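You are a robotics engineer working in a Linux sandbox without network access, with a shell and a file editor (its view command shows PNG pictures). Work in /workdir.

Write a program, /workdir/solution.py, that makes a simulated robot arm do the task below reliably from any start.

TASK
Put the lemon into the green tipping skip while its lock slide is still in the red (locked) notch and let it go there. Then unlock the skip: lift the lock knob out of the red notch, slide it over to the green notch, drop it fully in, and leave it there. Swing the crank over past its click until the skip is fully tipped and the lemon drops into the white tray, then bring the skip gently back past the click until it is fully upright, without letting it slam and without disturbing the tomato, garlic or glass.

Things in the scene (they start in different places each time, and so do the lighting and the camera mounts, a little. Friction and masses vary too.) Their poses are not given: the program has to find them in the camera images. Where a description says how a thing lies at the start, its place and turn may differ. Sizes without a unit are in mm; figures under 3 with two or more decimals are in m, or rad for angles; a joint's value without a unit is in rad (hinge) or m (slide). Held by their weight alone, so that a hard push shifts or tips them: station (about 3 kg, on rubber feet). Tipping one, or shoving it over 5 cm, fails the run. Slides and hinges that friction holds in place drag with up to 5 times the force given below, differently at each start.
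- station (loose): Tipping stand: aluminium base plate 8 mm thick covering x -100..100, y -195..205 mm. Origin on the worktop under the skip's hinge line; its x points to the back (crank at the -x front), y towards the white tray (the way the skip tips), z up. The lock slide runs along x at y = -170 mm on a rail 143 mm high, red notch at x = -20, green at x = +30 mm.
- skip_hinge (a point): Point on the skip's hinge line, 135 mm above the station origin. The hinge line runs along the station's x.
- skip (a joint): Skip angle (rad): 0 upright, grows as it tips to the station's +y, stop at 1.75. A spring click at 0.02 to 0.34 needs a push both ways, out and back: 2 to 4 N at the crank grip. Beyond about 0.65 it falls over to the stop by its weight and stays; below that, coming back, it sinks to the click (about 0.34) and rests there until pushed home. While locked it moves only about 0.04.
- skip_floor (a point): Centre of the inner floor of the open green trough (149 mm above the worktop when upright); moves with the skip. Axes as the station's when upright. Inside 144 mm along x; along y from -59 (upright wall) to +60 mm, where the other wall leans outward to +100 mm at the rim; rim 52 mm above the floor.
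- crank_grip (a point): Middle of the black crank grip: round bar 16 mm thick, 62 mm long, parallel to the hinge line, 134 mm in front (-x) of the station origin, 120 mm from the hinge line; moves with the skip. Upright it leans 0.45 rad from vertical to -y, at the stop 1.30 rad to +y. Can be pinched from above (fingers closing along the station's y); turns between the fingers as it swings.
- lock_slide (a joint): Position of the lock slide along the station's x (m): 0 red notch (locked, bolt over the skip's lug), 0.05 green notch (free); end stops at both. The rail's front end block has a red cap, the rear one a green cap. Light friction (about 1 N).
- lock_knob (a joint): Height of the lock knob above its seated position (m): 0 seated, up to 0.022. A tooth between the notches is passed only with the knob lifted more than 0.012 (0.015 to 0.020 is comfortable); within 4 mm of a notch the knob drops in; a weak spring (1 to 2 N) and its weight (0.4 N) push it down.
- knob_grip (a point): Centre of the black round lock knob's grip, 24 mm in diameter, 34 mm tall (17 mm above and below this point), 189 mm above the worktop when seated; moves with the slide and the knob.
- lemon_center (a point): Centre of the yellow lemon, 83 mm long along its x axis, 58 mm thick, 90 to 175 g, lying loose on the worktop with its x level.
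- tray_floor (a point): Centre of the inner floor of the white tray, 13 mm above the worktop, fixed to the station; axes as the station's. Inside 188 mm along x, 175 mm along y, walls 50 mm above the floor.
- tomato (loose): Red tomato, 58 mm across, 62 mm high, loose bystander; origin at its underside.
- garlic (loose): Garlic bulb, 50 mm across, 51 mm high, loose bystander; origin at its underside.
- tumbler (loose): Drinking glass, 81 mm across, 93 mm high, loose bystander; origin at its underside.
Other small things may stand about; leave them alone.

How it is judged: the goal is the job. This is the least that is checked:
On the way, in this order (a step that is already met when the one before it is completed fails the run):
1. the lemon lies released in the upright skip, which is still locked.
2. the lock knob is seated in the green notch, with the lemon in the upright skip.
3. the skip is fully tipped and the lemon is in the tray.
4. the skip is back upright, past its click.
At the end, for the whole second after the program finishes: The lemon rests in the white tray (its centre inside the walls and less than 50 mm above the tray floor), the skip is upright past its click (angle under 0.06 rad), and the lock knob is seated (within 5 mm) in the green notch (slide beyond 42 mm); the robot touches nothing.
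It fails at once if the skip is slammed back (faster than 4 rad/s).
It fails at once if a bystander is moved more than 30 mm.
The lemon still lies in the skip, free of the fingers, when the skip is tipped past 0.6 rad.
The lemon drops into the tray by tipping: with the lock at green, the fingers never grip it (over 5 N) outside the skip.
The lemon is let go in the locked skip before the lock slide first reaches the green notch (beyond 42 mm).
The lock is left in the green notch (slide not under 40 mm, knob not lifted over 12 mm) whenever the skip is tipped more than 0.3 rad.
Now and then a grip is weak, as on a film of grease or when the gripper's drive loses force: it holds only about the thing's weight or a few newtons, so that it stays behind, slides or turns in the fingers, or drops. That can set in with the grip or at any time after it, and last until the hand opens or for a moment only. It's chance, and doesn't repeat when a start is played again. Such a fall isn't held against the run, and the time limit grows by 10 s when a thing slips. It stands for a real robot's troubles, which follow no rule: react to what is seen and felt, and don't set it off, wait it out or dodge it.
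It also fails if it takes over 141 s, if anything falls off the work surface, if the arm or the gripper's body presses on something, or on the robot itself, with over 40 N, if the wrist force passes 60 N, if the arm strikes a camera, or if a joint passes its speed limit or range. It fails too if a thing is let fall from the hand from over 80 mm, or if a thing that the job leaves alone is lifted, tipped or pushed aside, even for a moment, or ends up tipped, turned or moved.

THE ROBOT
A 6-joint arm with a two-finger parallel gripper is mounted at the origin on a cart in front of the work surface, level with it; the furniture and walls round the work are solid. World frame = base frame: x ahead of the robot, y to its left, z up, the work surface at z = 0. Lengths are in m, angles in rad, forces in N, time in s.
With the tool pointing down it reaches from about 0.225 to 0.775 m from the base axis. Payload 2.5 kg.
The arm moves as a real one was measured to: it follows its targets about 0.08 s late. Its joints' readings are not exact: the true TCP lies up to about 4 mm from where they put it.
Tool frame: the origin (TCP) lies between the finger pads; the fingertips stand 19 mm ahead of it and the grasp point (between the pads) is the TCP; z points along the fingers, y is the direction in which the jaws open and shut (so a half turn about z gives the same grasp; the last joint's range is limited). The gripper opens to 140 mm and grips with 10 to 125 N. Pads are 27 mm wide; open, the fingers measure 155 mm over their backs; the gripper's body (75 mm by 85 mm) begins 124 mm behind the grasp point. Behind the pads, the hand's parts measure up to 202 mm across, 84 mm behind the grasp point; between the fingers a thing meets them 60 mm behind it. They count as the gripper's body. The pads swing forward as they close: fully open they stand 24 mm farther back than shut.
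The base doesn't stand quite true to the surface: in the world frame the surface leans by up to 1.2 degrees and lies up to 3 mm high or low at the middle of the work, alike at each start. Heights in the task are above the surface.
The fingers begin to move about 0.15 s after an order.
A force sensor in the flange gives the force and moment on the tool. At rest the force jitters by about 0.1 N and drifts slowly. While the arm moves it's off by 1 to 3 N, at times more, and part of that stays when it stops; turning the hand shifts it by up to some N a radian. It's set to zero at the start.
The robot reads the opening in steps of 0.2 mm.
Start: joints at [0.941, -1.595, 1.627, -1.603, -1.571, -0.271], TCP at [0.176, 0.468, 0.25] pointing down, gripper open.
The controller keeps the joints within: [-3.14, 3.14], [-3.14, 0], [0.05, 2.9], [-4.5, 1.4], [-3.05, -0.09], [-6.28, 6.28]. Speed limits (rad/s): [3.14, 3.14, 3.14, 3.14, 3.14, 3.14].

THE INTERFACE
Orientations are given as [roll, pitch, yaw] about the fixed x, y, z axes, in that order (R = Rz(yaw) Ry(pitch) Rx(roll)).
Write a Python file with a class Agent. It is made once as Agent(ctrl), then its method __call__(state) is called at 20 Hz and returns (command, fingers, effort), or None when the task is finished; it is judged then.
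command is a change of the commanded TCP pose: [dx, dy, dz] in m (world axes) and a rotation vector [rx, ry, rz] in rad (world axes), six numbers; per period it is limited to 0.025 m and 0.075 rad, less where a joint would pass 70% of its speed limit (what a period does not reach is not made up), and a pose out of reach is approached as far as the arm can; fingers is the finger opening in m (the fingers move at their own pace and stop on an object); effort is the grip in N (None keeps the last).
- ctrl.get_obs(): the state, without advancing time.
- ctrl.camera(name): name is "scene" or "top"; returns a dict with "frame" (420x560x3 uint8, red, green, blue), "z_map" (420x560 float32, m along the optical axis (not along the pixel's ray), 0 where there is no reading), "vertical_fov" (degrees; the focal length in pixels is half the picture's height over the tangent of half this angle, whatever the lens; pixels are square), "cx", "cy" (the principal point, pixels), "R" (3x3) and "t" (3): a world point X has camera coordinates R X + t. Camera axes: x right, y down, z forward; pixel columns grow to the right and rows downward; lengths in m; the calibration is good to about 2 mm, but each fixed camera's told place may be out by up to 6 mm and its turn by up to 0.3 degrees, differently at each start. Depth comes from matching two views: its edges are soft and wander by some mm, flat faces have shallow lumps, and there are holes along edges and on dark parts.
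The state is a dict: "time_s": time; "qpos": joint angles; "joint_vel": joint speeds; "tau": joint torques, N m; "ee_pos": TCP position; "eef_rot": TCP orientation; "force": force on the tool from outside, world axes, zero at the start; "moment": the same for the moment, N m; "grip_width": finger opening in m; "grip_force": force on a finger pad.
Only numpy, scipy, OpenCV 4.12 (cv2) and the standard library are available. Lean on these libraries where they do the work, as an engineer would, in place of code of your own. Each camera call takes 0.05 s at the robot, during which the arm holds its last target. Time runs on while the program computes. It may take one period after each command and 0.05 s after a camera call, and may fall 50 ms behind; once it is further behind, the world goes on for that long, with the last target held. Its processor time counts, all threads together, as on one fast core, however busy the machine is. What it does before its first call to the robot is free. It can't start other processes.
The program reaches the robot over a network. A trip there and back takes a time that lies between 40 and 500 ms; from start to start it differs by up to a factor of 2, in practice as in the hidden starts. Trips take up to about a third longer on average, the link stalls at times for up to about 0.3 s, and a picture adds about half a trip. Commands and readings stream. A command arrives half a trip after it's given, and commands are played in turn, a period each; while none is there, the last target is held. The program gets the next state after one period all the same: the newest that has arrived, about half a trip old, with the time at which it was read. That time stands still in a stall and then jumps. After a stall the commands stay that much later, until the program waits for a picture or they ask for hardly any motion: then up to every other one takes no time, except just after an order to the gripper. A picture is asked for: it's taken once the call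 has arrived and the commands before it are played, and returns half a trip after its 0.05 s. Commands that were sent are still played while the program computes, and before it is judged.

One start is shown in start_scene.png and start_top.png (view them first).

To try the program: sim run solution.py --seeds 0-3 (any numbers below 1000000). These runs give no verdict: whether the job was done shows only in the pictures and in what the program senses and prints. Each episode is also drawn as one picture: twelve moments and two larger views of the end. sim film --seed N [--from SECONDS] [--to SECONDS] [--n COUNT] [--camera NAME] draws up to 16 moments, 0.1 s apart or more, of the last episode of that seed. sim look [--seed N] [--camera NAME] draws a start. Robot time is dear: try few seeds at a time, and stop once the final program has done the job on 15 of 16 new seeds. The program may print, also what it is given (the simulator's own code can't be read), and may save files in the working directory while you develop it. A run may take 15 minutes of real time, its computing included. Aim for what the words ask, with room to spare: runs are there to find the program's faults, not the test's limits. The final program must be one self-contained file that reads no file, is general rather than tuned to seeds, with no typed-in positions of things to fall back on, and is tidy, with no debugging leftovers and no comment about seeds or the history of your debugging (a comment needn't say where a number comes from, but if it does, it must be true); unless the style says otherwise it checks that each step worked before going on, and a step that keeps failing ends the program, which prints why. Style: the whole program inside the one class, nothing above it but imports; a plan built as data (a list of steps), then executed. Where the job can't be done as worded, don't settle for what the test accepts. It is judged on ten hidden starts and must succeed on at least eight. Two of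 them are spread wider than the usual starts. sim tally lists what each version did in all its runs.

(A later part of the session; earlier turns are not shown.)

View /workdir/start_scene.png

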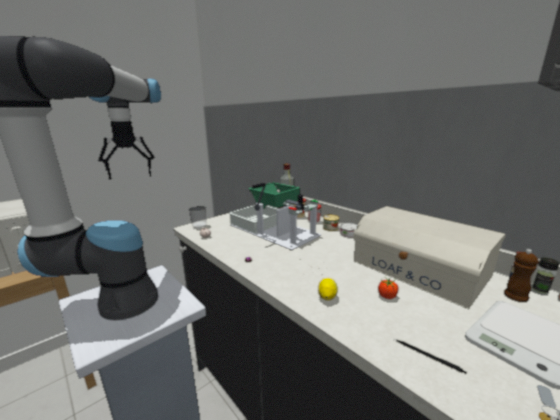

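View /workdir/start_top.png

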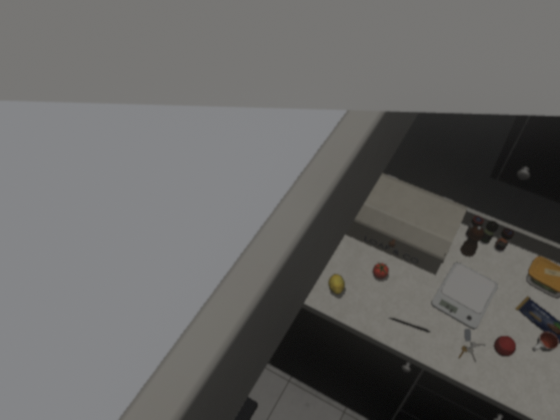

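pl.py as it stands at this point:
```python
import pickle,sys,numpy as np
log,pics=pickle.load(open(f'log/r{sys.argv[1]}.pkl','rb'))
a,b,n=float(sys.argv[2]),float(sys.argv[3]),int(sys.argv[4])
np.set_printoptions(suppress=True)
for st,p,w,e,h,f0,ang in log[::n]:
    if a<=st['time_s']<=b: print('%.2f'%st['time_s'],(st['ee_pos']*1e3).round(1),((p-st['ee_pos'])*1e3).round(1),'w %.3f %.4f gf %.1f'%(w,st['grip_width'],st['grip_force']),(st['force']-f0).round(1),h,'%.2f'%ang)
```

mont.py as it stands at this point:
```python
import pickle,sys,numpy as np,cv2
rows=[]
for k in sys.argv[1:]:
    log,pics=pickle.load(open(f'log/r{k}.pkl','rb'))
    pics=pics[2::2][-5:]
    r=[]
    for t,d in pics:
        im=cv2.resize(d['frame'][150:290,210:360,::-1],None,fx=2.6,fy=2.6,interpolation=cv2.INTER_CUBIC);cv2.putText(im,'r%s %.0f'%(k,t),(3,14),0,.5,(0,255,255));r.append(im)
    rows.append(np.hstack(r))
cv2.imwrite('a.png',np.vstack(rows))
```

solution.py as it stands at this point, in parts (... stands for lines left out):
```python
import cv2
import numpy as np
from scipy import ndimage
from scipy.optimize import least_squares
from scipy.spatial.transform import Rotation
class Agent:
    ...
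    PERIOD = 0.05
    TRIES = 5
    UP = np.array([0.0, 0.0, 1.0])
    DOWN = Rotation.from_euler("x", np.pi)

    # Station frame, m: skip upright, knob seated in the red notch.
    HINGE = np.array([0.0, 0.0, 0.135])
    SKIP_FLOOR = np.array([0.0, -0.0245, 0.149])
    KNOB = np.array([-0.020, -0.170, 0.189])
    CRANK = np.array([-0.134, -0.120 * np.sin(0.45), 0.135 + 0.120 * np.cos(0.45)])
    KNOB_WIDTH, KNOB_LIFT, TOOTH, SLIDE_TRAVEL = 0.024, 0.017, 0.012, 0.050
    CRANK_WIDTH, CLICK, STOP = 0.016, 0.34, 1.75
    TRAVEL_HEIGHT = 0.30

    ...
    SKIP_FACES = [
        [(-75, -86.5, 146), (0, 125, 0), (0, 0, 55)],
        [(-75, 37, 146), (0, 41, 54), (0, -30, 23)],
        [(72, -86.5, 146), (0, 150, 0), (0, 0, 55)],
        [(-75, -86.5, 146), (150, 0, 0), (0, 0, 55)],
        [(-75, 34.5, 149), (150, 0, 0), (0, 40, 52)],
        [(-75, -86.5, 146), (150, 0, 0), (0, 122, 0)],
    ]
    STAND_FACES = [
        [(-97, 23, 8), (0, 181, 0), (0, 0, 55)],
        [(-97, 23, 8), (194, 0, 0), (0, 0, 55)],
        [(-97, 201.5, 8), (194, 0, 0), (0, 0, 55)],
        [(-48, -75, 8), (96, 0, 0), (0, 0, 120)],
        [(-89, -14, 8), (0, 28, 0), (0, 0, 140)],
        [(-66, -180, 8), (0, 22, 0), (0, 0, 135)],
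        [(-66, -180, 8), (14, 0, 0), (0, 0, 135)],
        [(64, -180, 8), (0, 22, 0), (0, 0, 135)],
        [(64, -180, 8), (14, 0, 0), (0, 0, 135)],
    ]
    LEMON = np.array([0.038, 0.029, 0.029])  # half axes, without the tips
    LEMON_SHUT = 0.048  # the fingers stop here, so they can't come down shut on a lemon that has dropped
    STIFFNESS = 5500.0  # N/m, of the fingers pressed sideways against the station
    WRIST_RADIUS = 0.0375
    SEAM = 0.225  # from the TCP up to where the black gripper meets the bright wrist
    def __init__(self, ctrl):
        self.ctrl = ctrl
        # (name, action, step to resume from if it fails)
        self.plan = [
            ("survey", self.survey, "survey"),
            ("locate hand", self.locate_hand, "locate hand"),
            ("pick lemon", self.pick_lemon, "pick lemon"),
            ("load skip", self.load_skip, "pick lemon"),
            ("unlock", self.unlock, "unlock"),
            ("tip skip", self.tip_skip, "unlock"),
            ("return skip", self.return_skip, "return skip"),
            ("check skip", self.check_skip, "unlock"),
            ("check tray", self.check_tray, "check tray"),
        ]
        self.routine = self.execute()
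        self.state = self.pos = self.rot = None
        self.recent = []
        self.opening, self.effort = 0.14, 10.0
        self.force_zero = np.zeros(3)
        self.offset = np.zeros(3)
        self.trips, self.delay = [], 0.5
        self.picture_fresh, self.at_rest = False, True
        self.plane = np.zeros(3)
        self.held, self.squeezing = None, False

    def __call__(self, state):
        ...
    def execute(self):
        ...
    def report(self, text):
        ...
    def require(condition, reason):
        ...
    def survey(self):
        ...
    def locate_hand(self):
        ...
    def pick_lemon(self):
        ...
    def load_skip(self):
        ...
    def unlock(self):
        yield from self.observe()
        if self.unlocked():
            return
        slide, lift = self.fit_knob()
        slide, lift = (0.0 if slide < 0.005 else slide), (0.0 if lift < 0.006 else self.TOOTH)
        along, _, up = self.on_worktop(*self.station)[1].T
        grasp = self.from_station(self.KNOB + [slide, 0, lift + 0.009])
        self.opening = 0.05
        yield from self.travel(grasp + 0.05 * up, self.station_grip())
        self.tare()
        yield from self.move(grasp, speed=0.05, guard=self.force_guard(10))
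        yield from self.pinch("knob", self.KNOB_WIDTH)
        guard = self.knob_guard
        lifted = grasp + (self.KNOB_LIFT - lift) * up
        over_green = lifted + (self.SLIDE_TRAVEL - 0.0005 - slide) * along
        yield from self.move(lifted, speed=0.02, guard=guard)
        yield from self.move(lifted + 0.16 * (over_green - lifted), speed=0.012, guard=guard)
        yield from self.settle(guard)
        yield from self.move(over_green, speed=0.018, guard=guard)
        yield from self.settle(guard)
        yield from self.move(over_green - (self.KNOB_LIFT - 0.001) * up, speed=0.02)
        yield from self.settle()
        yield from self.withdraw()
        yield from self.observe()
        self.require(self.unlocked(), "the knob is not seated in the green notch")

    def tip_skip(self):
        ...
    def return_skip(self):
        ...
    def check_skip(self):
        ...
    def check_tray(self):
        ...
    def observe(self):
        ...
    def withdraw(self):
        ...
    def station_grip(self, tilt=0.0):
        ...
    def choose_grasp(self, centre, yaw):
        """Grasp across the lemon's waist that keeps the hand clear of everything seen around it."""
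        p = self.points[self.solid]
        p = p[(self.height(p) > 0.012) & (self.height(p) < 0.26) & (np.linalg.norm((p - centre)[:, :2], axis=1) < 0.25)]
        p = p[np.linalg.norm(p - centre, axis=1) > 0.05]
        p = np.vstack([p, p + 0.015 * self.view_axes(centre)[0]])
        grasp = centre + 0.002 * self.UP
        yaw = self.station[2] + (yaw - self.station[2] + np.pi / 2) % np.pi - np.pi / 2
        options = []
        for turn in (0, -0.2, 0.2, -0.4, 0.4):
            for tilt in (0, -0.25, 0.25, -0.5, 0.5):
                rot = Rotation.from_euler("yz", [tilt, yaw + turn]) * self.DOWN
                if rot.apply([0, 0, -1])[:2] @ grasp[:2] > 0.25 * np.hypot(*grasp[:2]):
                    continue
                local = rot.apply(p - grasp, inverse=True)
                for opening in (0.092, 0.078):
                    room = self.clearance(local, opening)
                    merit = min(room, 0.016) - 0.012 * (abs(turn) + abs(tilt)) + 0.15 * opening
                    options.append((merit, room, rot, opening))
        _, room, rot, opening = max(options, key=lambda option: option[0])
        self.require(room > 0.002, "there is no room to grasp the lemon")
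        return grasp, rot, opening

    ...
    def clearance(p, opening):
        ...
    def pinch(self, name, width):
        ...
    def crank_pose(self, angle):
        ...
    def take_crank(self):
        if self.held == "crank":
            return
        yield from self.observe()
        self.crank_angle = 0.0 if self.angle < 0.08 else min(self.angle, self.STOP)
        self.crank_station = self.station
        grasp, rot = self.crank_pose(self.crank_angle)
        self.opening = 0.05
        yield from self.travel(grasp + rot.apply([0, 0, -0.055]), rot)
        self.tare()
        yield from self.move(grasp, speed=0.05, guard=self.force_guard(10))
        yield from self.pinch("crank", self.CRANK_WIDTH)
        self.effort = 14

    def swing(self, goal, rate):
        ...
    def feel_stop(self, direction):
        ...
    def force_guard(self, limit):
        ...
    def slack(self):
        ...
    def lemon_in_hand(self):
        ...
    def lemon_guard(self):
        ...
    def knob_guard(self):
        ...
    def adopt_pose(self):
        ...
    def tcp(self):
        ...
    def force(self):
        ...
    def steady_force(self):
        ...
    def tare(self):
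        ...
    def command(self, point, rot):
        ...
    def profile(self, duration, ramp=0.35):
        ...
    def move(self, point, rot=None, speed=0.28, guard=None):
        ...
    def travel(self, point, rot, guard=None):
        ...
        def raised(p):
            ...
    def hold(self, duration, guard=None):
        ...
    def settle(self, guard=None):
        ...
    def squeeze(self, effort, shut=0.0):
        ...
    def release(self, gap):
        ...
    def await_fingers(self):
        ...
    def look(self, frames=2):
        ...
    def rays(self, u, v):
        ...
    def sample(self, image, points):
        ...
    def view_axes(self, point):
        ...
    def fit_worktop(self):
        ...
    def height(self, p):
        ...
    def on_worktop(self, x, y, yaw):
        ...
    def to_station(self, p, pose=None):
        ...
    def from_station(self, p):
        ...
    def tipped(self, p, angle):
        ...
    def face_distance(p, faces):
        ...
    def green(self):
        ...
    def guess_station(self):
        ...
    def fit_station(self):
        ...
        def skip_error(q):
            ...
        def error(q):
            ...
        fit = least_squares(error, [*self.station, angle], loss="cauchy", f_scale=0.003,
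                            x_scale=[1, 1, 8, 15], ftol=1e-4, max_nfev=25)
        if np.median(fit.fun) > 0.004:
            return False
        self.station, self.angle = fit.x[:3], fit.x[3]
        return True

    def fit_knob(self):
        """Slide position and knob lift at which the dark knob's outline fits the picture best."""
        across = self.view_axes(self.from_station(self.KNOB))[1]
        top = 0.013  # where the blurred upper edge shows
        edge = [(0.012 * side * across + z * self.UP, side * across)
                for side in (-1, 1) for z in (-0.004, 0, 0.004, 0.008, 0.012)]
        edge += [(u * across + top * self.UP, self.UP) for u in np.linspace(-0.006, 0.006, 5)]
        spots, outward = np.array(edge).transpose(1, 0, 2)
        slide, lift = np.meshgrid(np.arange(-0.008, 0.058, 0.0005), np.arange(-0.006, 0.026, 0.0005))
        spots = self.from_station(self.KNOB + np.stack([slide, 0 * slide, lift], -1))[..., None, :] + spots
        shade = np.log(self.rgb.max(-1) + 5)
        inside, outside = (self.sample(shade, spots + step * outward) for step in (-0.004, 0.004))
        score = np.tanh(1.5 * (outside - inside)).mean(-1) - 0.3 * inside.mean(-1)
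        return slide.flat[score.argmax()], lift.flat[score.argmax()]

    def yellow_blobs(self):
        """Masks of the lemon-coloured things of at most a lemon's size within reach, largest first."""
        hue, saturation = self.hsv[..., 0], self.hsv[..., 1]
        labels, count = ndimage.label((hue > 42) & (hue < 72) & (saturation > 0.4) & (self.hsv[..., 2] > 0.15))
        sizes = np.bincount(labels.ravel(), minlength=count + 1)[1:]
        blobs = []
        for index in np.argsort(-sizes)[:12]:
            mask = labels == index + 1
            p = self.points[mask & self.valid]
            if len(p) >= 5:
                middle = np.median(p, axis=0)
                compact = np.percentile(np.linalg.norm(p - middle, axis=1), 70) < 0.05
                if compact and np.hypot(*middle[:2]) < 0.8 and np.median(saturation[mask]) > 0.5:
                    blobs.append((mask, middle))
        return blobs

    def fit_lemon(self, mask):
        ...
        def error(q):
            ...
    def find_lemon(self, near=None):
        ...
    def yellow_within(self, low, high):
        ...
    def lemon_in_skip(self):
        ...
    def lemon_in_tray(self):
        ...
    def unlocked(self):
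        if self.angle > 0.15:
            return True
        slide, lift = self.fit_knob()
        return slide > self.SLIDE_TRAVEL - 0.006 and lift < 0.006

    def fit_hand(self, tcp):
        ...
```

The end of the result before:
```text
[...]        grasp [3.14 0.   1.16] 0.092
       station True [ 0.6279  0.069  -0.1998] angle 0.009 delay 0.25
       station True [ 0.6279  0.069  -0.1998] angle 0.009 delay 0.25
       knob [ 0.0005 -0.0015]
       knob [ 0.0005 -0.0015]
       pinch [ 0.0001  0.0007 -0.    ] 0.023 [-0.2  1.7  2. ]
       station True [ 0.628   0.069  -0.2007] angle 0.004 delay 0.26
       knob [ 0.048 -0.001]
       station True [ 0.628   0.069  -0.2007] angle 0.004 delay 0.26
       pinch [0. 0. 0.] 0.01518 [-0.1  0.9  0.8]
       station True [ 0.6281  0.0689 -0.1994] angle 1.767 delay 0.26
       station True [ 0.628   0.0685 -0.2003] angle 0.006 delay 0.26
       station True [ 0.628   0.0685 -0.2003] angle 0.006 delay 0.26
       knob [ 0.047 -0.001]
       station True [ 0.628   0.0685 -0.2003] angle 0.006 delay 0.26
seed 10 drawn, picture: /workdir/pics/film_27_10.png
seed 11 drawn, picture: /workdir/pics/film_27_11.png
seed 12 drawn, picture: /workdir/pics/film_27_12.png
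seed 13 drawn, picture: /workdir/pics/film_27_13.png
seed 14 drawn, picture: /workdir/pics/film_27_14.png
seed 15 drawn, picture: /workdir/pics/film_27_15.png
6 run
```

```bash
cd /workdir; cat > k.py <<'E'
import pickle,sys,numpy as np,cv2,importlib
from solution import *
np.set_printoptions(suppress=True,linewidth=170)
class C:
    def __init__(s,d): s.d=d;s.i=-1
    def camera(s,n): s.i+=1; return s.d[s.i%len(s.d)]
    def get_obs(s): return {'time_s':s.i*.5}
def mk(d,a=None):
    a=a or Agent(None);a.ctrl=C(d);a.look(len(d));return a
def runs(ks):
    for k in ks:
        log,pics=pickle.load(open(f'log/r{k}.pkl','rb'));pics=[p[1] for p in pics]
        a=mk(pics[:3]);a.fit_worktop();a.guess_station();a.fit_station()
        yield k,a,[pics[i:i+2] for i in range(3,len(pics),2)]
if __name__=='__main__':
  ims=[]
  for k,a,looks in runs(range(4,14)):
    o=[];row=[]
    for j in (0,3,4,6):
        mk(looks[j],a);a.fit_station();s,l=a.fit_knob()
        c=a.from_station(a.KNOB+[s,0,0]);aw,ac=a.view_axes(c)
        d=a.points[a.valid]-c;m=(abs(d@ac)<.009)&(abs(d@aw)<.03)&(d[:,2]>-.015)&(d[:,2]<.05)
        o.append('%5.1f %5.1f | n%3d %5.1f '%(s*1e3,l*1e3,m.sum(),np.sort(d[m,2])[-3:].mean()*1e3))
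        if j in(3,4):
            U,Z=np.meshgrid(np.arange(-.04,.04,.0005),np.arange(.045,-.04,-.0005));P=c+U[...,None]*ac+Z[...,None]*a.UP
            im=np.stack([a.sample(a.rgb[...,i],P) for i in(2,1,0)],-1);im=np.clip(im*1.6,0,255).astype('u1');im[56,::4]=(0,255,255);row.append(im)
    ims.append(np.vstack(row))
    # hinge position from the tipped picture
    mk(looks[5],a);a.fit_station();p=a.to_station(a.points[a.solid&a.green()]);p=p[(abs(p[:,0])<.1)&(np.hypot(p[:,1],p[:,2]-.135)<.125)]
    print(k,'  '.join(o))
  cv2.imwrite('a.png',np.hstack(ims))
E
python3 k.py
```

View /workdir/a.png

```text
4   0.5  -2.0 | n 47  15.2     0.0  -2.5 | n 49  15.7    49.0  -2.5 | n 40  15.4    48.5  -2.0 | n 41  15.4 
5  -1.5   2.0 | n 31  12.9    -1.0  -0.5 | n 32  12.4    48.0   1.5 | n 28   9.9    50.0   0.5 | n 28  12.3 
6   1.5  -1.0 | n 44  15.2     2.0   1.0 | n 43  15.3    48.0   2.0 | n 41  13.3    47.0   2.0 | n 31  12.8 
7  -0.5  -3.0 | n 41  15.4     0.0  -3.0 | n 40  16.1    50.5   0.5 | n 34  14.8    49.0  -0.5 | n 35  14.0 
8   1.5   3.0 | n 43  14.8     1.5   3.0 | n 39  14.4    49.5   4.0 | n 29  11.2    49.0   4.0 | n 29  10.7 
9  -0.5  -6.0 | n 40  15.4    -0.5  -6.0 | n 40  14.5    46.5   4.5 | n 37  13.2    46.5   4.5 | n 37  10.8 
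10   0.0   0.0 | n 46  13.2    -0.5   0.0 | n 52  14.0    49.0   0.0 | n 46  15.7    49.0   0.0 | n 46  15.3 
11   0.0  -3.5 | n 42  13.8     0.0   2.5 | n 42  12.9    48.5  -1.0 | n 36  11.1    48.5  -3.0 | n 36  14.8 
12   2.0   2.0 | n 30  13.3     3.0   1.5 | n 30  13.4    49.5   4.5 | n 19   9.5    49.0   5.0 | n 20   9.2 
13   0.0  -1.0 | n 45  15.9     0.5  -1.5 | n 43  15.7    48.0  -1.0 | n 28  10.0    47.0  -1.0 | n 31   9.9
```

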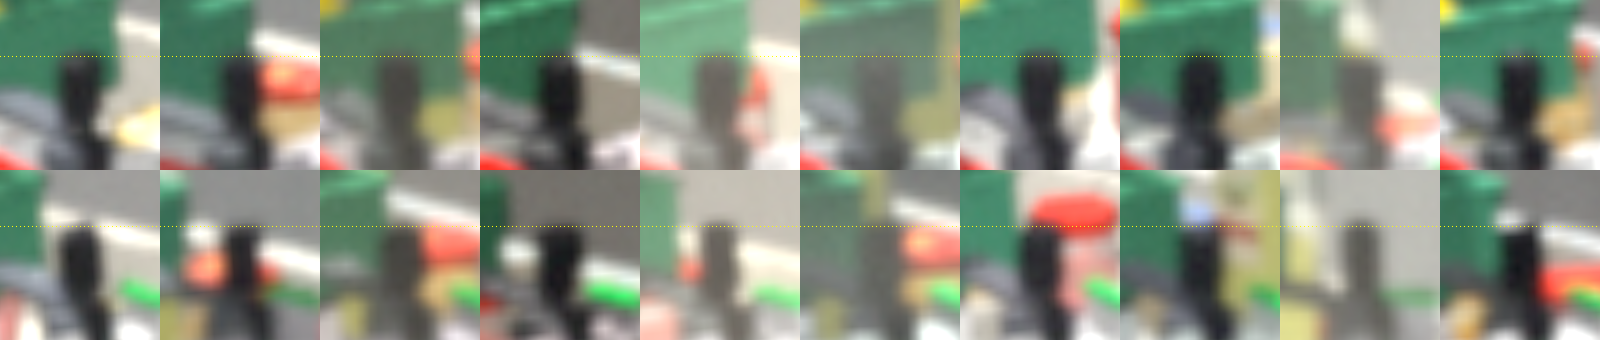

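```bash
cd /workdir; cat > k2.py <<'E'
from k import *
def fit(self):
        away, across = self.view_axes(self.from_station(self.KNOB))
        local = self.to_station(self.points)
        near = np.where(self.valid, local[..., 1] < self.KNOB[1] + 0.03, 0.5)
        slides = np.arange(-0.008, 0.058, 0.0005)
        axis = self.from_station(self.KNOB + np.outer(slides, [1, 0, 0]))
        def cover(centres, us, zs):
            patch = np.array([u * across + z * self.UP for u in us for z in zs])
            return self.sample(near, centres[..., None, :] + patch).mean(-1)
        band = np.linspace(0.002, 0.012, 4)
        score = cover(axis, np.linspace(-0.011, 0.011, 12), band)
        best = ndimage.gaussian_filter1d(score,4).argmax()
        top = 0.045 * cover(axis[best], np.linspace(-0.006, 0.006, 5), np.linspace(0, 0.045, 46))
        return slides[best], top, score[best]
R=[]
for k,a,looks in runs(range(4,14)):
    o=[]
    for j in (0,3,4,6):
        mk(looks[j],a);a.fit_station();s,l,q=fit(a);o.append('%5.1f %5.1f %.2f |'%(s*1e3,l*1e3,q));R.append((s-(j>3)*.05,l))
    print(k,' '.join(o))
print(np.mean(R,0),np.std(R,0))
E
python3 k2.py
```

```text
4   1.0  19.2 0.93 |  -1.5  19.5 0.87 |  47.0  19.6 0.86 |  47.0  19.4 0.86 |
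5   0.0  17.0 0.92 |   1.0  18.9 0.85 |  48.5  16.4 0.80 |  45.0  13.5 0.81 |
6   0.0  19.5 0.93 |   0.5  20.7 0.93 |  50.5  21.4 0.95 |  48.0  21.1 0.94 |
7  -2.5  21.0 0.97 |  -5.0  22.2 0.91 |  48.0  18.0 0.87 |  50.5  18.1 0.72 |
8  -2.5  19.0 0.93 |  -3.0  19.2 0.94 |  44.0  16.7 0.80 |  47.5  16.3 0.75 |
9  -2.5  19.8 0.93 |  -2.0  18.4 0.94 |  44.5  17.8 0.91 |  45.5  19.8 0.95 |
10  -3.0  17.0 0.93 |  -3.0  19.2 0.93 |  50.0  19.8 0.89 |  50.5  18.5 0.83 |
11  -2.0  19.1 0.94 |  -1.0  18.3 0.97 |  48.5  23.1 0.89 |  47.0  18.7 0.93 |
12  -3.0  18.0 0.86 |  -2.5  19.9 0.87 |  42.0  17.9 0.78 |  44.5  17.1 0.84 |
13  -2.5  20.5 0.87 |  -2.0  21.3 0.87 |  45.5  16.2 0.76 |  45.0  18.9 0.84 |
[-0.0024125   0.01890852] [0.00208832 0.00180947]
```

```bash
cd /workdir; python3 - <<'E'
import re
s=open('solution.py').read()
def rep(a,b,n=1):
    global s
    assert s.count(a)==n,(a,s.count(a)); s=s.replace(a,b)
def between(a,b,new):
    global s
    i=s.index(a);j=s.index(b,i); s=s[:i]+new+s[j:]
s=re.sub(r"(?m)^(        \[\(-?\d+, )(-?[\d.]+)(, \d+\), \()",lambda m:m[1]+'%g'%(float(m[2])-2)+m[3],s)
rep("[0.0, -0.0245, 0.149]","[0.0, -0.0265, 0.149]")
between("    def fit_knob","    def yellow_blobs",'''    def fit_knob(self):
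        """Slide position and knob lift, from the dark knob's outline in the picture and in the depth."""
        across = self.view_axes(self.from_station(self.KNOB))[1]
        shade = np.log(self.rgb.max(-1) + 5)
        near = np.where(self.valid, self.to_station(self.points)[..., 1] < self.KNOB[1] + 0.03, 0.5)
        edge = [(0.012 * side * across + z * self.UP, side * across)
                for side in (-1, 1) for z in (-0.004, 0, 0.004, 0.008, 0.012)]
        edge += [(u * across + 0.013 * self.UP, self.UP) for u in np.linspace(-0.006, 0.006, 5)]
        spots, outward = np.array(edge).transpose(1, 0, 2)
        slides, lifts = np.meshgrid(np.arange(-0.008, 0.058, 0.0005), np.arange(-0.006, 0.026, 0.0005))
        spots = self.from_station(self.KNOB + np.stack([slides, 0 * slides, lifts], -1))[..., None, :] + spots
        inner, outer = spots - 0.004 * outward, spots + 0.004 * outward
        dark = self.sample(shade, inner)
        score = np.tanh(1.5 * (self.sample(shade, outer) - dark)) - 0.3 * dark
        score += 0.3 * (self.sample(near, inner) - self.sample(near, outer))
        best = score.mean(-1).argmax()
        slide, lift = slides.flat[best], lifts.flat[best]
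        # Depth edges sit about 2 mm outside the knob, whose top is 17 mm above its middle.
        column = [u * across + z * self.UP for u in (-0.005, 0, 0.005) for z in np.linspace(0, 0.045, 46)]
        top = 0.045 * self.sample(near, self.from_station(self.KNOB + [slide, 0, 0]) + np.array(column)).mean()
        return slide, (lift + 2 * (top - 0.019)) / 3

''')
rep('''        p = p[(self.height(p) > 0.012) & (self.height(p) < 0.26) & (np.linalg.norm((p - centre)[:, :2], axis=1) < 0.25)]
        p = p[np.linalg.norm(p - centre, axis=1) > 0.05]
''','''        distance = np.linalg.norm(p - centre, axis=1)
        p = p[(self.height(p) > 0.012) & (self.height(p) < 0.26) & (distance > 0.05) & (distance < 0.35)]
''')
rep('''        self.plane = np.zeros(3)
''','''        self.plane = np.zeros(3)  # worktop height = plane @ [x, y, 1]
        self.station, self.angle = None, 0.0  # [x, y, yaw], and the skip's angle as last seen
        self.crank_station, self.crank_angle = None, 0.0  # the same, as followed by the hand on the crank
''')
rep('''        yield from self.move(lifted + 0.16''','''        # A short first push shows whether the knob clears the tooth before the long one starts.
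        yield from self.move(lifted + 0.16''')
open('solution.py','w').write(s)
E
sed -n 28,50p solution.py
cat > k3.py <<'E'
from k import *
R=[]
for k,a,looks in runs(range(4,14)):
    o=[]
    for j in (0,3,4,6):
        mk(looks[j],a);a.fit_station();s,l=a.fit_knob();o.append('%5.1f %5.1f |'%(s*1e3,l*1e3));R.append((s-(j>3)*.05,l))
    # a knob 12 mm higher than the model, as when it rests on the tooth
    K=Agent.KNOB.copy();mk(looks[4],a);a.fit_station();a.KNOB=K+[.02,0,-.012];t=a.fit_knob();a.KNOB=K
    mk(looks[5],a);a.fit_station()
    print(k,' '.join(o),'tooth',np.round(t,4),'stop %.3f'%a.angle)
print(np.mean(R,0),np.std(R,0))
E
python3 k3.py
```

```text
    TRAVEL_HEIGHT = 0.30

    # Faces that the camera can see, as (corner, edge, edge) in mm in the station frame.
    SKIP_FACES = [
        [(-75, -88.5, 146), (0, 125, 0), (0, 0, 55)],
        [(-75, 35, 146), (0, 41, 54), (0, -30, 23)],
        [(72, -88.5, 146), (0, 150, 0), (0, 0, 55)],
        [(-75, -88.5, 146), (150, 0, 0), (0, 0, 55)],
        [(-75, 32.5, 149), (150, 0, 0), (0, 40, 52)],
        [(-75, -88.5, 146), (150, 0, 0), (0, 122, 0)],
    ]
    STAND_FACES = [
        [(-97, 21, 8), (0, 181, 0), (0, 0, 55)],
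        [(-97, 21, 8), (194, 0, 0), (0, 0, 55)],
        [(-97, 199.5, 8), (194, 0, 0), (0, 0, 55)],
        [(-48, -77, 8), (96, 0, 0), (0, 0, 120)],
        [(-89, -16, 8), (0, 28, 0), (0, 0, 140)],
        [(-66, -182, 8), (0, 22, 0), (0, 0, 135)],
        [(-66, -182, 8), (14, 0, 0), (0, 0, 135)],
        [(64, -182, 8), (0, 22, 0), (0, 0, 135)],
        [(64, -182, 8), (14, 0, 0), (0, 0, 135)],
    ]

4   2.0  -1.2 |   1.5   0.6 |  50.5  -1.2 |  50.0  -0.7 | tooth [0.0305 0.0106] stop 1.752
5   1.0  -1.1 |   1.5  -0.5 |  50.5  -2.0 |  52.0  -4.2 | tooth [0.0305 0.0097] stop 1.736
6   3.0   0.2 |   3.0   0.8 |  49.5   3.0 |  50.5  -0.4 | tooth [0.0295 0.0141] stop 1.747
7   1.0  -0.5 |  -0.5   0.1 |  51.5  -1.5 |  52.0  -0.3 | tooth [0.0315 0.0096] stop 1.754
8   1.5   0.4 |   1.0   0.5 |  50.5  -0.9 |  51.0  -1.5 | tooth [0.0305 0.0109] stop 1.734
9   0.5   1.1 |   0.5  -0.1 |  47.5  -0.3 |  48.0   0.1 | tooth [0.0275 0.0115] stop 1.739
10   1.0  -1.6 |   1.0   0.3 |  50.5   0.6 |  50.5  -0.5 | tooth [0.0305 0.0125] stop 1.759
11   1.5  -0.6 |   1.5   0.1 |  50.0   2.0 |  49.5  -1.1 | tooth [0.03   0.0123] stop 1.744
12   1.0  -0.9 |   3.5  -0.9 |  50.0  -0.1 |  51.0  -0.7 | tooth [0.03   0.0114] stop 1.753
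13   0.5   0.0 |   1.0   0.3 |  48.5  -3.5 |  47.5  -1.6 | tooth [0.0285 0.0081] stop 1.758
[ 0.0007     -0.00044908] [0.00129325 0.00124899]
```

```bash
cd /workdir; python3 - <<'E'
s=open('solution.py').read()
a='''        slide, lift = (0.0 if slide < 0.005 else slide), (0.0 if lift < 0.006 else self.TOOTH)
'''
assert a in s
s=s.replace(a,'''        lift = 0.0 if lift < self.TOOTH / 2 else self.TOOTH
        if lift == 0 and slide < 0.012:
            slide = 0.0
''').replace("and lift < 0.006","and lift < self.TOOTH / 2")
open('solution.py','w').write(s)
E
cat solution.py tail.py > f1.py; cp f1.py f2.py
cat >> f1.py <<'E'
Logged=Agent
class Agent(Logged):
    t={}
    def __call__(s,st):
        if s.held=='crank' and s.crank_angle>.2 and 'c' not in s.t: s.t['c']=st['time_s']
        if st['time_s']-s.t.get('c',-9)<.5: st=dict(st,grip_force=1.0)
        r=super().__call__(st)
        if r is None: return r
        c,w,e=r
        if s.held=='lemon' and s.pos[2]>.09 and 'l' not in s.t: s.t['l']=st['time_s']
        if st['time_s']-s.t.get('l',-9)<.25: w=.07
        if s.held=='knob':
            s.t.setdefault('k0',st['time_s'])
            if st['time_s']-s.t['k0']>3.9: s.t.setdefault('k',st['time_s'])
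        if st['time_s']-s.t.get('k',-9)<1.0: w=.035
        return c,w,e
E
cat >> f2.py <<'E'
Logged=Agent
class Agent(Logged):
    t={}
    def __call__(s,st):
        if s.held=='crank' and s.crank_angle>.5 and 'c' not in s.t: s.t['c']=st['time_s']
        if st['time_s']-s.t.get('c',-9)<.1: st=dict(st,grip_width=0.0)
        r=super().__call__(st)
        if r is None: return r
        c,w,e=r
        if s.held=='knob':
            s.t.setdefault('k',st['time_s'])
        if st['time_s']-s.t.get('k',-9)<1.0:
            w=.03; s.slack=lambda:False
        elif st['time_s']-s.t.get('k',-9)>2.2 and 'slack' in s.__dict__: del s.slack
        return c,w,e
E
sim run f1.py --seeds 20 | grep -v "station True"; sim run f2.py --seeds 21 | grep -v "lemon (arr"
```

```text
seed 20: ran (101.84 s, 0.97 s of it while the program computed)
  peaks (forces smoothed over 0.04 s; joint_speed as a share of its limit): {'wrist_N': 13.1, 'joint_speed': 0.4}
  printed:
    /workdir/log/r14.pkl
       lemon (array([ 0.4957, -0.3281,  0.033 ]), np.float64(-0.07)) None
       1.4 s  survey: done
       hand [-0.0037 -0.0012  0.0035]
       5.9 s  locate hand: done
       lemon (array([ 0.4954, -0.3282,  0.0336]), np.float64(-0.08)) None
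       grasp [ 3.14  0.   -0.08] 0.092
       lemon (array([ 0.4953, -0.3281,  0.0334]), np.float64(3.07)) [-0.0001  0.0002 -0.0002]
      15.9 s  pick lemon: the lemon slipped out of the fingers
       lemon (array([ 0.5681, -0.2138,  0.0288]), np.float64(-0.98)) None
       grasp [ 3.14  0.   -0.98] 0.092
       lemon (array([ 0.5682, -0.2136,  0.0288]), np.float64(2.22)) [ 0.      0.0002 -0.    ]
      29.3 s  pick lemon: done
       lemon (array([0.5367, 0.1614, 0.2999]), np.float64(1.15)) [-0.0018  0.0017  0.0007]
      40.5 s  load skip: done
       knob [ 0.0025 -0.0027]
       knob [ 0.0025 -0.0027]
       pinch [-0.      0.0019 -0.    ] 0.023 [-1.2  0.7  3.8]
      51.3 s  unlock: the grip on the knob is slack
       knob [0.0285 0.0119]
       knob [0.0285 0.0119]
       pinch [0. 0. 0.] 0.023 [-0.5  1.6  1.7]
       knob [ 0.054  -0.0025]
      67.4 s  unlock: done
       pinch [-0.      0.0004 -0.    ] 0.01518 [-0.5  0.1  1. ]
      74.1 s  the grip on the crank is slack; gripping again
      86.2 s  tip skip: done
     100.2 s  return skip: done
       knob [ 0.0525 -0.0013]
     100.2 s  check skip: done
     100.2 s  check tray: done
seed 20 drawn, picture: /workdir/pics/film_28_20.png
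1 run
seed 21: ran (102.16 s, 0.97 s of it while the program computed)
  peaks (forces smoothed over 0.04 s; joint_speed as a share of its limit): {'wrist_N': 32.84, 'joint_speed': 0.36}
  printed:
    /workdir/log/r15.pkl
       station True [ 0.6337  0.0907 -0.1742] angle 0.007 delay 0.41
       2.0 s  survey: done
       hand [-0.0038  0.0015  0.0105]
       7.3 s  locate hand: done
       station True [ 0.6336  0.0906 -0.1763] angle 0.007 delay 0.41
       grasp [ 3.14  0.   -0.7 ] 0.092
      18.1 s  pick lemon: done
       station True [ 0.6333  0.0904 -0.1747] angle 0.007 delay 0.41
      30.7 s  load skip: done
       station True [ 0.6333  0.0904 -0.1747] angle 0.007 delay 0.41
       knob [0.003  0.0001]
       knob [0.003  0.0001]
       pinch [-0.0002 -0.0013  0.    ] 0.02323 [-1.5 -1.4  3.5]
      39.3 s  unlock: the slide is blocked
       station True [ 0.6337  0.0908 -0.1726] angle 0.002 delay 0.41
       knob [0.008  0.0015]
       knob [0.008  0.0015]
       pinch [-0.0001 -0.0007  0.    ] 0.02323 [-0.7 -0.8  1.7]
      54.8 s  unlock: the slide is blocked
       station True [ 0.6346  0.0903 -0.1715] angle 0.004 delay 0.41
       knob [ 0.0535 -0.0026]
      59.3 s  unlock: done
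       station True [ 0.6346  0.0903 -0.1715] angle 0.004 delay 0.41
       pinch [ 0.0001  0.0005 -0.    ] 0.01518 [-0.9  0.5  1.5]
      68.0 s  tip skip: the crank slipped out of the fingers
       station True [ 0.6344  0.0896 -0.1686] angle 1.677 delay 0.41
      72.3 s  unlock: done
       station True [ 0.6344  0.0896 -0.1686] angle 1.677 delay 0.41
       pinch [ 0.0002  0.0013 -0.001 ] 0.01518 [-1.9  1.8 -0.8]
       station True [ 0.6344  0.0875 -0.1599] angle 1.753 delay 0.41
      83.0 s  tip skip: done
       station True [ 0.6347  0.0881 -0.1633] angle 0.009 delay 0.41
     100.4 s  return skip: done
       station True [ 0.6347  0.0881 -0.1633] angle 0.009 delay 0.41
       knob [ 0.0525 -0.0026]
     100.4 s  check skip: done
       station True [ 0.6347  0.0881 -0.1633] angle 0.009 delay 0.41
     100.4 s  check tray: done
seed 21 drawn, picture: /workdir/pics/film_29_21.png
1 run
```

```bash
cd /workdir; python3 pl.py 15 37.5 41 4; python3 pl.py 15 53 57 4;  python3 pl.py 15 77 85 8; python3 mont.py 14 15
```

View /workdir/a.png

```text
37.53 [586.3 -74.9 196.2] [-0.1  0.1 10.7] w 0.000 0.0299 gf 0.0 [-0.7 -0.5  0.5] knob 0.00
37.73 [586.3 -74.8 199.7] [-0.1  0.1 10.5] w 0.000 0.0299 gf 0.0 [-0.3 -0.3 -0.2] knob 0.00
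37.92 [586.2 -74.8 203.7] [-0.1  0.1  7.7] w 0.000 0.0299 gf 0.0 [ 0.3 -0.6  0.3] knob 0.00
38.13 [586.2 -74.8 207.9] [ 0.6 -0.1  3.5] w 0.000 0.0299 gf 0.0 [ 0.2 -0.5 -0.7] knob 0.00
38.33 [586.2 -74.7 210.8] [ 2.6 -0.5  0.7] w 0.000 0.0299 gf 0.0 [ 0.4 -0.5 -1.2] knob 0.00
38.51 [586.2 -75.  211.6] [ 5.  -0.6 -0.1] w 0.000 0.0223 gf 10.9 [-0.5 -2.2 -0.5] knob 0.00
38.72 [586.9 -75.2 211.5] [ 6.3 -0.8 -0. ] w 0.000 0.0223 gf 11.0 [-2.1 -1.8  0.6] knob 0.00
38.94 [589.3 -75.6 211.6] [ 4.6 -0.5 -0.1] w 0.000 0.0223 gf 11.0 [-1.8 -2.   0.9] knob 0.00
39.12 [591.5 -76.  211.6] [ 2.5 -0.1 -0.1] w 0.000 0.0223 gf 11.0 [-3.1 -1.6  1.5] knob 0.00
39.33 [592.5 -76.1 211.5] [ 1.4  0.  -0. ] w 0.000 0.0223 gf 11.3 [-11.4  -0.4   5.6] knob 0.00
39.52 [592.8 -76.2 211.5] [ 1.2  0.  -0. ] w 0.000 0.0223 gf 11.4 [-13.4  -0.2   6.2] knob 0.00
39.73 [592.8 -76.2 211.5] [ 1.2  0.  -0. ] w 0.000 0.0223 gf 11.4 [-13.4  -0.4   6.3] knob 0.00
39.93 [592.8 -76.2 211.5] [ 1.2  0.  -0. ] w 0.042 0.0223 gf 11.4 [-13.4  -0.3   6.3] knob 0.00
40.13 [592.8 -76.2 211.5] [ 1.2  0.  -0. ] w 0.042 0.0223 gf 11.4 [-13.4  -0.4   6.3] knob 0.00
40.33 [592.8 -76.2 211.5] [ 1.2  0.  -0. ] w 0.042 0.0223 gf 11.4 [-13.4  -0.4   6.1] knob 0.00
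40.52 [592.8 -76.2 211.5] [ 1.2  0.  -0. ] w 0.042 0.0232 gf 3.1 [-10.5  -1.5  -1.6] knob 0.00
40.70 [594.  -76.1 211.6] [-0.   0.  -0.1] w 0.042 0.0423 gf 0.0 [ 0.  -1.  -0.4] knob 0.00
40.92 [594.  -76.1 211.5] [-0.1  0.1  7.4] w 0.042 0.0423 gf 0.0 [ 0.  -0.9 -0.4] None 0.00
53.17 [604.5 -78.4 211.3] [ 9.9 -1.6  0.3] w 0.000 0.0232 gf 11.1 [-1.7 -0.5 -2.2] knob 0.00
53.37 [607.9 -79.  211.3] [10.1 -1.6  0.4] w 0.000 0.0232 gf 11.1 [-2.2 -1.2 -2.1] knob 0.00
53.56 [611.3 -79.6 211.4] [10.3 -1.6  0.4] w 0.000 0.0232 gf 11.1 [-1.2 -1.5 -2.5] knob 0.00
53.77 [615.  -80.3 211.4] [10.1 -1.5  0.3] w 0.000 0.0232 gf 11.1 [-2.5 -1.2 -2.3] knob 0.00
53.96 [618.4 -80.9 211.4] [10.3 -1.6  0.3] w 0.000 0.0232 gf 11.1 [-2.  -1.1 -2.5] knob 0.00
54.16 [621.9 -81.5 211.5] [10.3 -1.5  0.3] w 0.000 0.0232 gf 11.1 [-2.7 -0.9 -2.9] knob 0.00
54.37 [625.6 -82.2 211.5] [ 9.2 -1.3  0.3] w 0.000 0.0232 gf 11.1 [-1.6 -1.8 -2.4] knob 0.00
54.57 [629.2 -82.8 211.5] [ 6.3 -0.8  0.3] w 0.000 0.0232 gf 11.1 [-2.2 -1.9 -2.5] knob 0.00
54.77 [632.3 -83.4 211.3] [ 3.2 -0.3  0.5] w 0.000 0.0232 gf 11.1 [-8.8 -0.5 -1.7] knob 0.00
54.98 [633.9 -83.6 211.1] [ 1.5 -0.1  0.8] w 0.000 0.0232 gf 11.1 [-10.4   0.3  -1.5] knob 0.00
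55.16 [634.2 -83.6 211.1] [ 1.3 -0.1  0.8] w 0.000 0.0232 gf 11.1 [-10.8   0.8  -1.7] knob 0.00
55.36 [634.2 -83.6 211.1] [ 1.3 -0.1  0.8] w 0.000 0.0232 gf 11.1 [-10.9   0.4  -1.4] knob 0.00
55.57 [634.2 -83.6 211.1] [ 1.3 -0.1  0.7] w 0.043 0.0232 gf 11.1 [-10.7   0.7  -1.8] knob 0.00
55.76 [634.2 -83.6 211.1] [ 1.3 -0.1  0.7] w 0.043 0.0232 gf 11.1 [-10.5   0.6  -1.5] knob 0.00
55.98 [634.2 -83.6 211.1] [ 1.3 -0.1  0.7] w 0.043 0.0232 gf 11.1 [-10.7   0.5  -1.4] knob 0.00
56.17 [635.5 -83.7 211.9] [-0.  0. -0.] w 0.043 0.0432 gf 0.0 [-0.2  0.4  0.3] knob 0.00
56.38 [635.5 -83.6 211.9] [-0.   0.   1.8] w 0.043 0.0432 gf 0.0 [-0.2  0.3  0.1] None 0.00
56.57 [635.5 -83.7 211.9] [-0.1  0.1 16.7] w 0.043 0.0432 gf 0.0 [-0.1  0.3  0. ] None 0.00
56.77 [635.5 -83.6 211.9] [-0.3  0.3 42.2] w 0.043 0.0432 gf 0.0 [-0.1  0.5  0.1] None 0.00
56.96 [635.4 -83.6 215.6] [-0.4  0.5 64.1] w 0.043 0.0432 gf 0.0 [-0.3  0.8 -0.5] None 0.00
77.01 [523.2 219.4 166. ] [-0. -0. -0.] w 0.000 0.0499 gf 0.0 [ 0.2 -0.2 -0.2] None 1.68
77.43 [523.2 219.9 165.8] [-0.  -0.6  0.2] w 0.000 0.0239 gf 7.0 [ 1.2 21.  -0. ] None 1.68
77.83 [523.  220.3 165.9] [ 0.3 -0.4 -0.3] w 0.000 0.0152 gf 12.9 [-0.9  7.8  0.3] None 1.68
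78.23 [523.  220.4 165.8] [ 0.4 -0.2 -0.5] w 0.000 0.0152 gf 12.9 [-1.2  7.2  0.6] None 1.68
78.63 [523.  220.7 165.2] [ 0.3 -0.5  0.2] w 0.000 0.0152 gf 12.7 [-1.5  3.9 -0.2] None 1.68
79.03 [523.1 220.7 165.2] [ 0.3 -0.1 -0.2] w 0.000 0.0152 gf 12.7 [-1.4  3.5 -0.2] None 1.68
79.41 [523.1 220.9 164.9] [ 0.3 -0.3  0.1] w 0.000 0.0152 gf 12.5 [-1.9  1.8 -0.6] None 1.68
79.82 [523.1 220.9 164.8] [ 0.4  0.4 -2.1] w 0.000 0.0152 gf 12.5 [-2.   1.8 -1. ] crank 1.70
80.23 [523.1 221.  164.5] [ 0.5  0.8 -3.2] w 0.000 0.0152 gf 14.0 [-2.1  1.4 -0.7] crank 1.71
80.63 [523.3 221.8 162.1] [ 0.3  0.  -0.8] w 0.000 0.0152 gf 14.8 [-6.4  0.2 11.5] crank 1.71
81.03 [523.3 221.8 162.2] [ 0.4  0.4 -2.1] w 0.000 0.0152 gf 14.8 [ 0.2  0.1 -0.5] crank 1.72
81.43 [523.4 221.9 161.8] [ 0.3  0.3 -1.8] w 0.000 0.0152 gf 15.4 [-2.6 -1.   8.3] crank 1.72
83.24 [523.4 221.9 161.7] [ 0.2 -0.4  0.6] w 0.000 0.0152 gf 15.6 [-3.  -0.5  9.6] crank 1.70
83.63 [523.4 221.9 161.8] [-0.9 -5.7 14.6] w 0.000 0.0152 gf 15.3 [-2.2 -1.   6.5] crank 1.57
84.03 [522.7 219.1 170. ] [ -1.6 -10.8  20.9] w 0.000 0.0152 gf 14.2 [  4.1   3.3 -14.8] crank 1.43
84.44 [521.3 212.5 185.6] [ -2.  -13.9  18.5] w 0.000 0.0152 gf 14.6 [  4.2   8.7 -12. ] crank 1.29
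84.83 [519.7 204.4 199.4] [ -2.5 -17.2  16.4] w 0.000 0.0152 gf 15.1 [ 3.8 15.6 -6.9] crank 1.15
```

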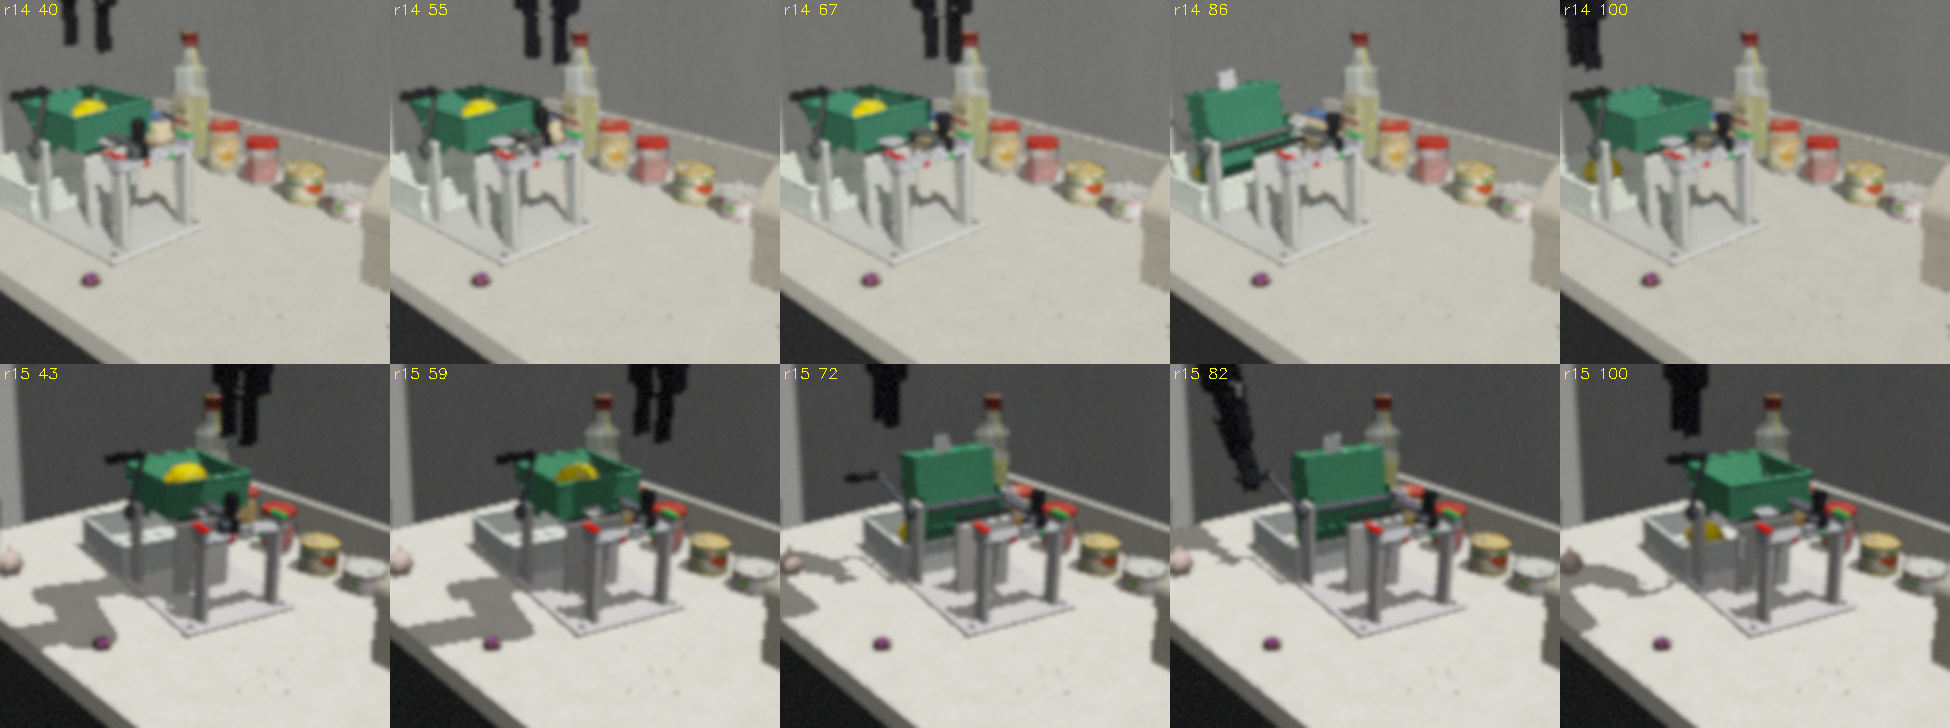

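```bash
cd /workdir; python3 - <<'E'
s=open('solution.py').read()
def rep(a,b,n=1):
    global s
    assert s.count(a)==n,(a,s.count(a)); s=s.replace(a,b)
rep('''        if lift == 0 and slide < 0.012:
            slide = 0.0
''','''        if self.red_notch is None:
            self.red_notch = slide if slide < 0.012 else 0.0
        slide = max(slide - self.red_notch, 0.0)
''')
rep('''        self.crank_station, self.crank_angle = None''','''        self.red_notch = None  # what the camera read for the slide before it was touched
        self.crank_station, self.crank_angle = None''')
rep("# the same, as followed by the hand on the crank","# what the hand goes by while on the crank")
rep("self.crank_angle = 0.0 if self.angle < 0.08 else min(self.angle, self.STOP)","self.crank_angle = next((end for end in (0.0, self.STOP) if abs(self.angle - end) < 0.1), self.angle)")
open('solution.py','w').write(s)
E
cat > k4.py <<'E'
from k import *
for k,a,looks in runs([1]+list(range(4,16))):
    mk(looks[-1],a);a.fit_station()
    for m,mid in a.yellow_blobs()[:1]:
        c,y,e=a.fit_lemon(m);print(k,m.sum(),a.to_station(mid).round(3),a.to_station(c).round(3))
# grasp choice with the lemon imagined close to things
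for k,a,looks in runs([4]):
    for p in ([.6,-.34],[.585,-.30],a.from_station([-.02,-.24,0])[:2],a.from_station([-.15,-.05,0])[:2],a.from_station([0,.12,0])[:2],[.52,-.34]):
        o=[]
        for yaw in (0,.8,1.57,2.3):
            try: g,r,w=a.choose_grasp(np.array([*p,.03]),yaw);o.append((r.as_euler('xyz')[1:].round(2).tolist(),w))
            except RuntimeError: o.append(None)
        print(np.round(p,3),o)
E
python3 k4.py; sed -n '/# -* moving/,$p' solution.py | sed -n 35,130p
```

```text
1 140 [-0.028  0.115  0.054] [-0.014  0.133  0.04 ]
4 61 [-0.047  0.115  0.056] [-0.043  0.153  0.042]
5 52 [-0.06   0.118  0.06 ] [-0.06   0.128  0.04 ]
6 53 [-0.051  0.127  0.054] [-0.032  0.149  0.036]
7 63 [-0.06   0.12   0.057] [-0.059  0.132  0.039]
8 36 [-0.038  0.117  0.061] [-0.067  0.119  0.063]
9 39 [-0.049  0.126  0.056] [-0.074  0.128  0.063]
10 54 [-0.051  0.123  0.05 ] [-0.02   0.129  0.044]
11 74 [-0.     0.105  0.054] [0.006 0.132 0.039]
12 72 [-0.019  0.115  0.058] [0.008 0.131 0.053]
13 46 [-0.035  0.152  0.056] [-0.008  0.15   0.057]
14 24 [-0.029  0.137  0.046] [-0.059  0.144  0.054]
15 38 [-0.009  0.085  0.056] [-0.021  0.108  0.042]
[ 0.6  -0.34] [([0.0, 0.0], 0.092), ([-0.25, 0.4], 0.078), None, ([-0.25, -0.44], 0.092)]
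[ 0.585 -0.3  ] [([0.0, 0.0], 0.078), ([-0.25, 0.4], 0.092), ([-0.25, -1.17], 0.078), ([0.0, -0.84], 0.092)]
[ 0.573 -0.258] [([-0.5, 0.4], 0.092), ([0.0, 1.0], 0.078), ([0.0, -1.57], 0.092), ([0.25, -1.04], 0.078)]
[ 0.478 -0.048] [([-0.25, 0.0], 0.092), ([-0.5, 0.8], 0.092), ([0.5, -1.97], 0.092), ([-0.25, -0.44], 0.092)]
[0.655 0.093] [([-0.5, -0.4], 0.092), ([0.25, 1.0], 0.092), ([-0.25, -1.57], 0.092), ([-0.25, -0.84], 0.078)]
[ 0.52 -0.34] [([0.0, 0.0], 0.078), ([0.0, 0.8], 0.092), ([0.0, -1.57], 0.092), ([0.0, -0.84], 0.092)]
        for share in self.profile(max(np.linalg.norm(point - start) / speed, np.linalg.norm(turn) / 1.0)):
            if guard:
                guard()
            yield self.command(start + share * (point - start), Rotation.from_rotvec(share * turn) * start_rot)

    def travel(self, point, rot, guard=None):
        """Go to a pose by way of the travel height, and stop there."""
        def raised(p):
            return p + max(self.TRAVEL_HEIGHT - self.height(p), 0) * self.UP

        for via, via_rot in ((raised(self.tcp()), None), (raised(point), rot), (point, None)):
            if via_rot is not None or np.linalg.norm(via - self.tcp()) > 0.003:
                yield from self.move(via, via_rot, guard=guard)
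        yield from self.settle(guard)
        self.adopt_pose()
        if np.linalg.norm(point - self.tcp()) > 0.001:
            yield from self.move(point, rot, guard=guard)
            yield from self.settle(guard)
            self.adopt_pose()
        self.require(np.linalg.norm(point - self.tcp()) < 0.005, "the place is out of reach")

    def hold(self, duration, guard=None):
        """Stand still for this long, both by the commands sent and by the readings' clock."""
        end, periods = self.state["time_s"] + duration, 0
        while self.state["time_s"] < end or periods * self.PERIOD < duration:
            if guard:
                guard()
            periods += 1
            yield np.zeros(6)

    def settle(self, guard=None):
        """Wait until the readings show the arm at rest after the last command."""
        if self.at_rest:
            return
        yield from self.hold(self.delay + 0.15, guard)
        for _ in range(20):
            path = np.array([s["ee_pos"] for s in self.recent[-3:]])
            if np.ptp(path, axis=0).max() < 0.0002 and np.linalg.norm(path[-1] - self.pos) < 0.002:
                break
            yield from self.hold(0.04, guard)
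        self.at_rest = True

    def squeeze(self, effort, shut=0.0):
        self.opening, self.effort, self.squeezing = shut, effort, True
        yield from self.await_fingers()

    def release(self, gap):
        self.opening, self.squeezing = min(self.state["grip_width"] + gap, 0.14), False
        yield from self.await_fingers()

    def await_fingers(self):
        self.picture_fresh = False
        yield from self.hold(self.delay + 0.3)
        for _ in range(30):
            still = np.ptp([s["grip_width"] for s in self.recent[-4:]]) < 0.0005
            touching = self.squeezing and self.state["grip_force"] > 0.5
            if still and (touching or abs(self.state["grip_width"] - self.opening) < 0.001):
                break
            yield from self.hold(0.04)

    # ------------------------------------------------------------------ seeing

    def look(self, frames=2):
        """Fuse a few pictures of the scene camera (furniture hides the station from the top one)."""
        shots, times = [], []
        for _ in range(frames):
            shots.append(self.ctrl.camera("scene"))
            self.state = self.ctrl.get_obs()
            times.append(self.state["time_s"])
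        self.trips += [(gap - 0.05) / 1.5 for gap in np.diff(times)]
        self.delay = np.median(self.trips)
        self.picture_fresh = True
        cam = shots[-1]
        depths = np.array([s["z_map"] for s in shots])
        z = depths.sum(0) / np.maximum((depths > 0).sum(0), 1)
        self.rgb = np.mean([s["frame"] for s in shots], axis=0).astype(np.float32)
        self.hsv = cv2.cvtColor(self.rgb / 255, cv2.COLOR_RGB2HSV)
        focal = z.shape[0] / 2 / np.tan(np.radians(cam["vertical_fov"]) / 2)
        self.K = np.array([[focal, 0, cam["cx"]], [0, focal, cam["cy"]], [0, 0, 1]])
        self.cam_R, self.eye = cam["R"], -cam["R"].T @ cam["t"]
        v, u = np.indices(z.shape)
        self.points = self.eye + self.rays(u, v) * z[..., None]
        self.valid = z > 0
        self.solid = self.valid & (ndimage.maximum_filter(z, 3) - ndimage.minimum_filter(z, 3) < 0.035)

    def rays(self, u, v):
        return np.stack([u, v, np.ones_like(u)], -1) @ (np.linalg.inv(self.K).T @ self.cam_R)

    def sample(self, image, points):
        """Values of a one-channel image where the given world points appear."""
        p = (points - self.eye) @ (self.K @ self.cam_R).T
        return ndimage.map_coordinates(image, [p[..., 1] / p[..., 2], p[..., 0] / p[..., 2]], order=1)

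    def view_axes(self, point):
        """Level unit vectors away from the camera and across its line of sight."""
        away = np.append((point - self.eye)[:2], 0)
```

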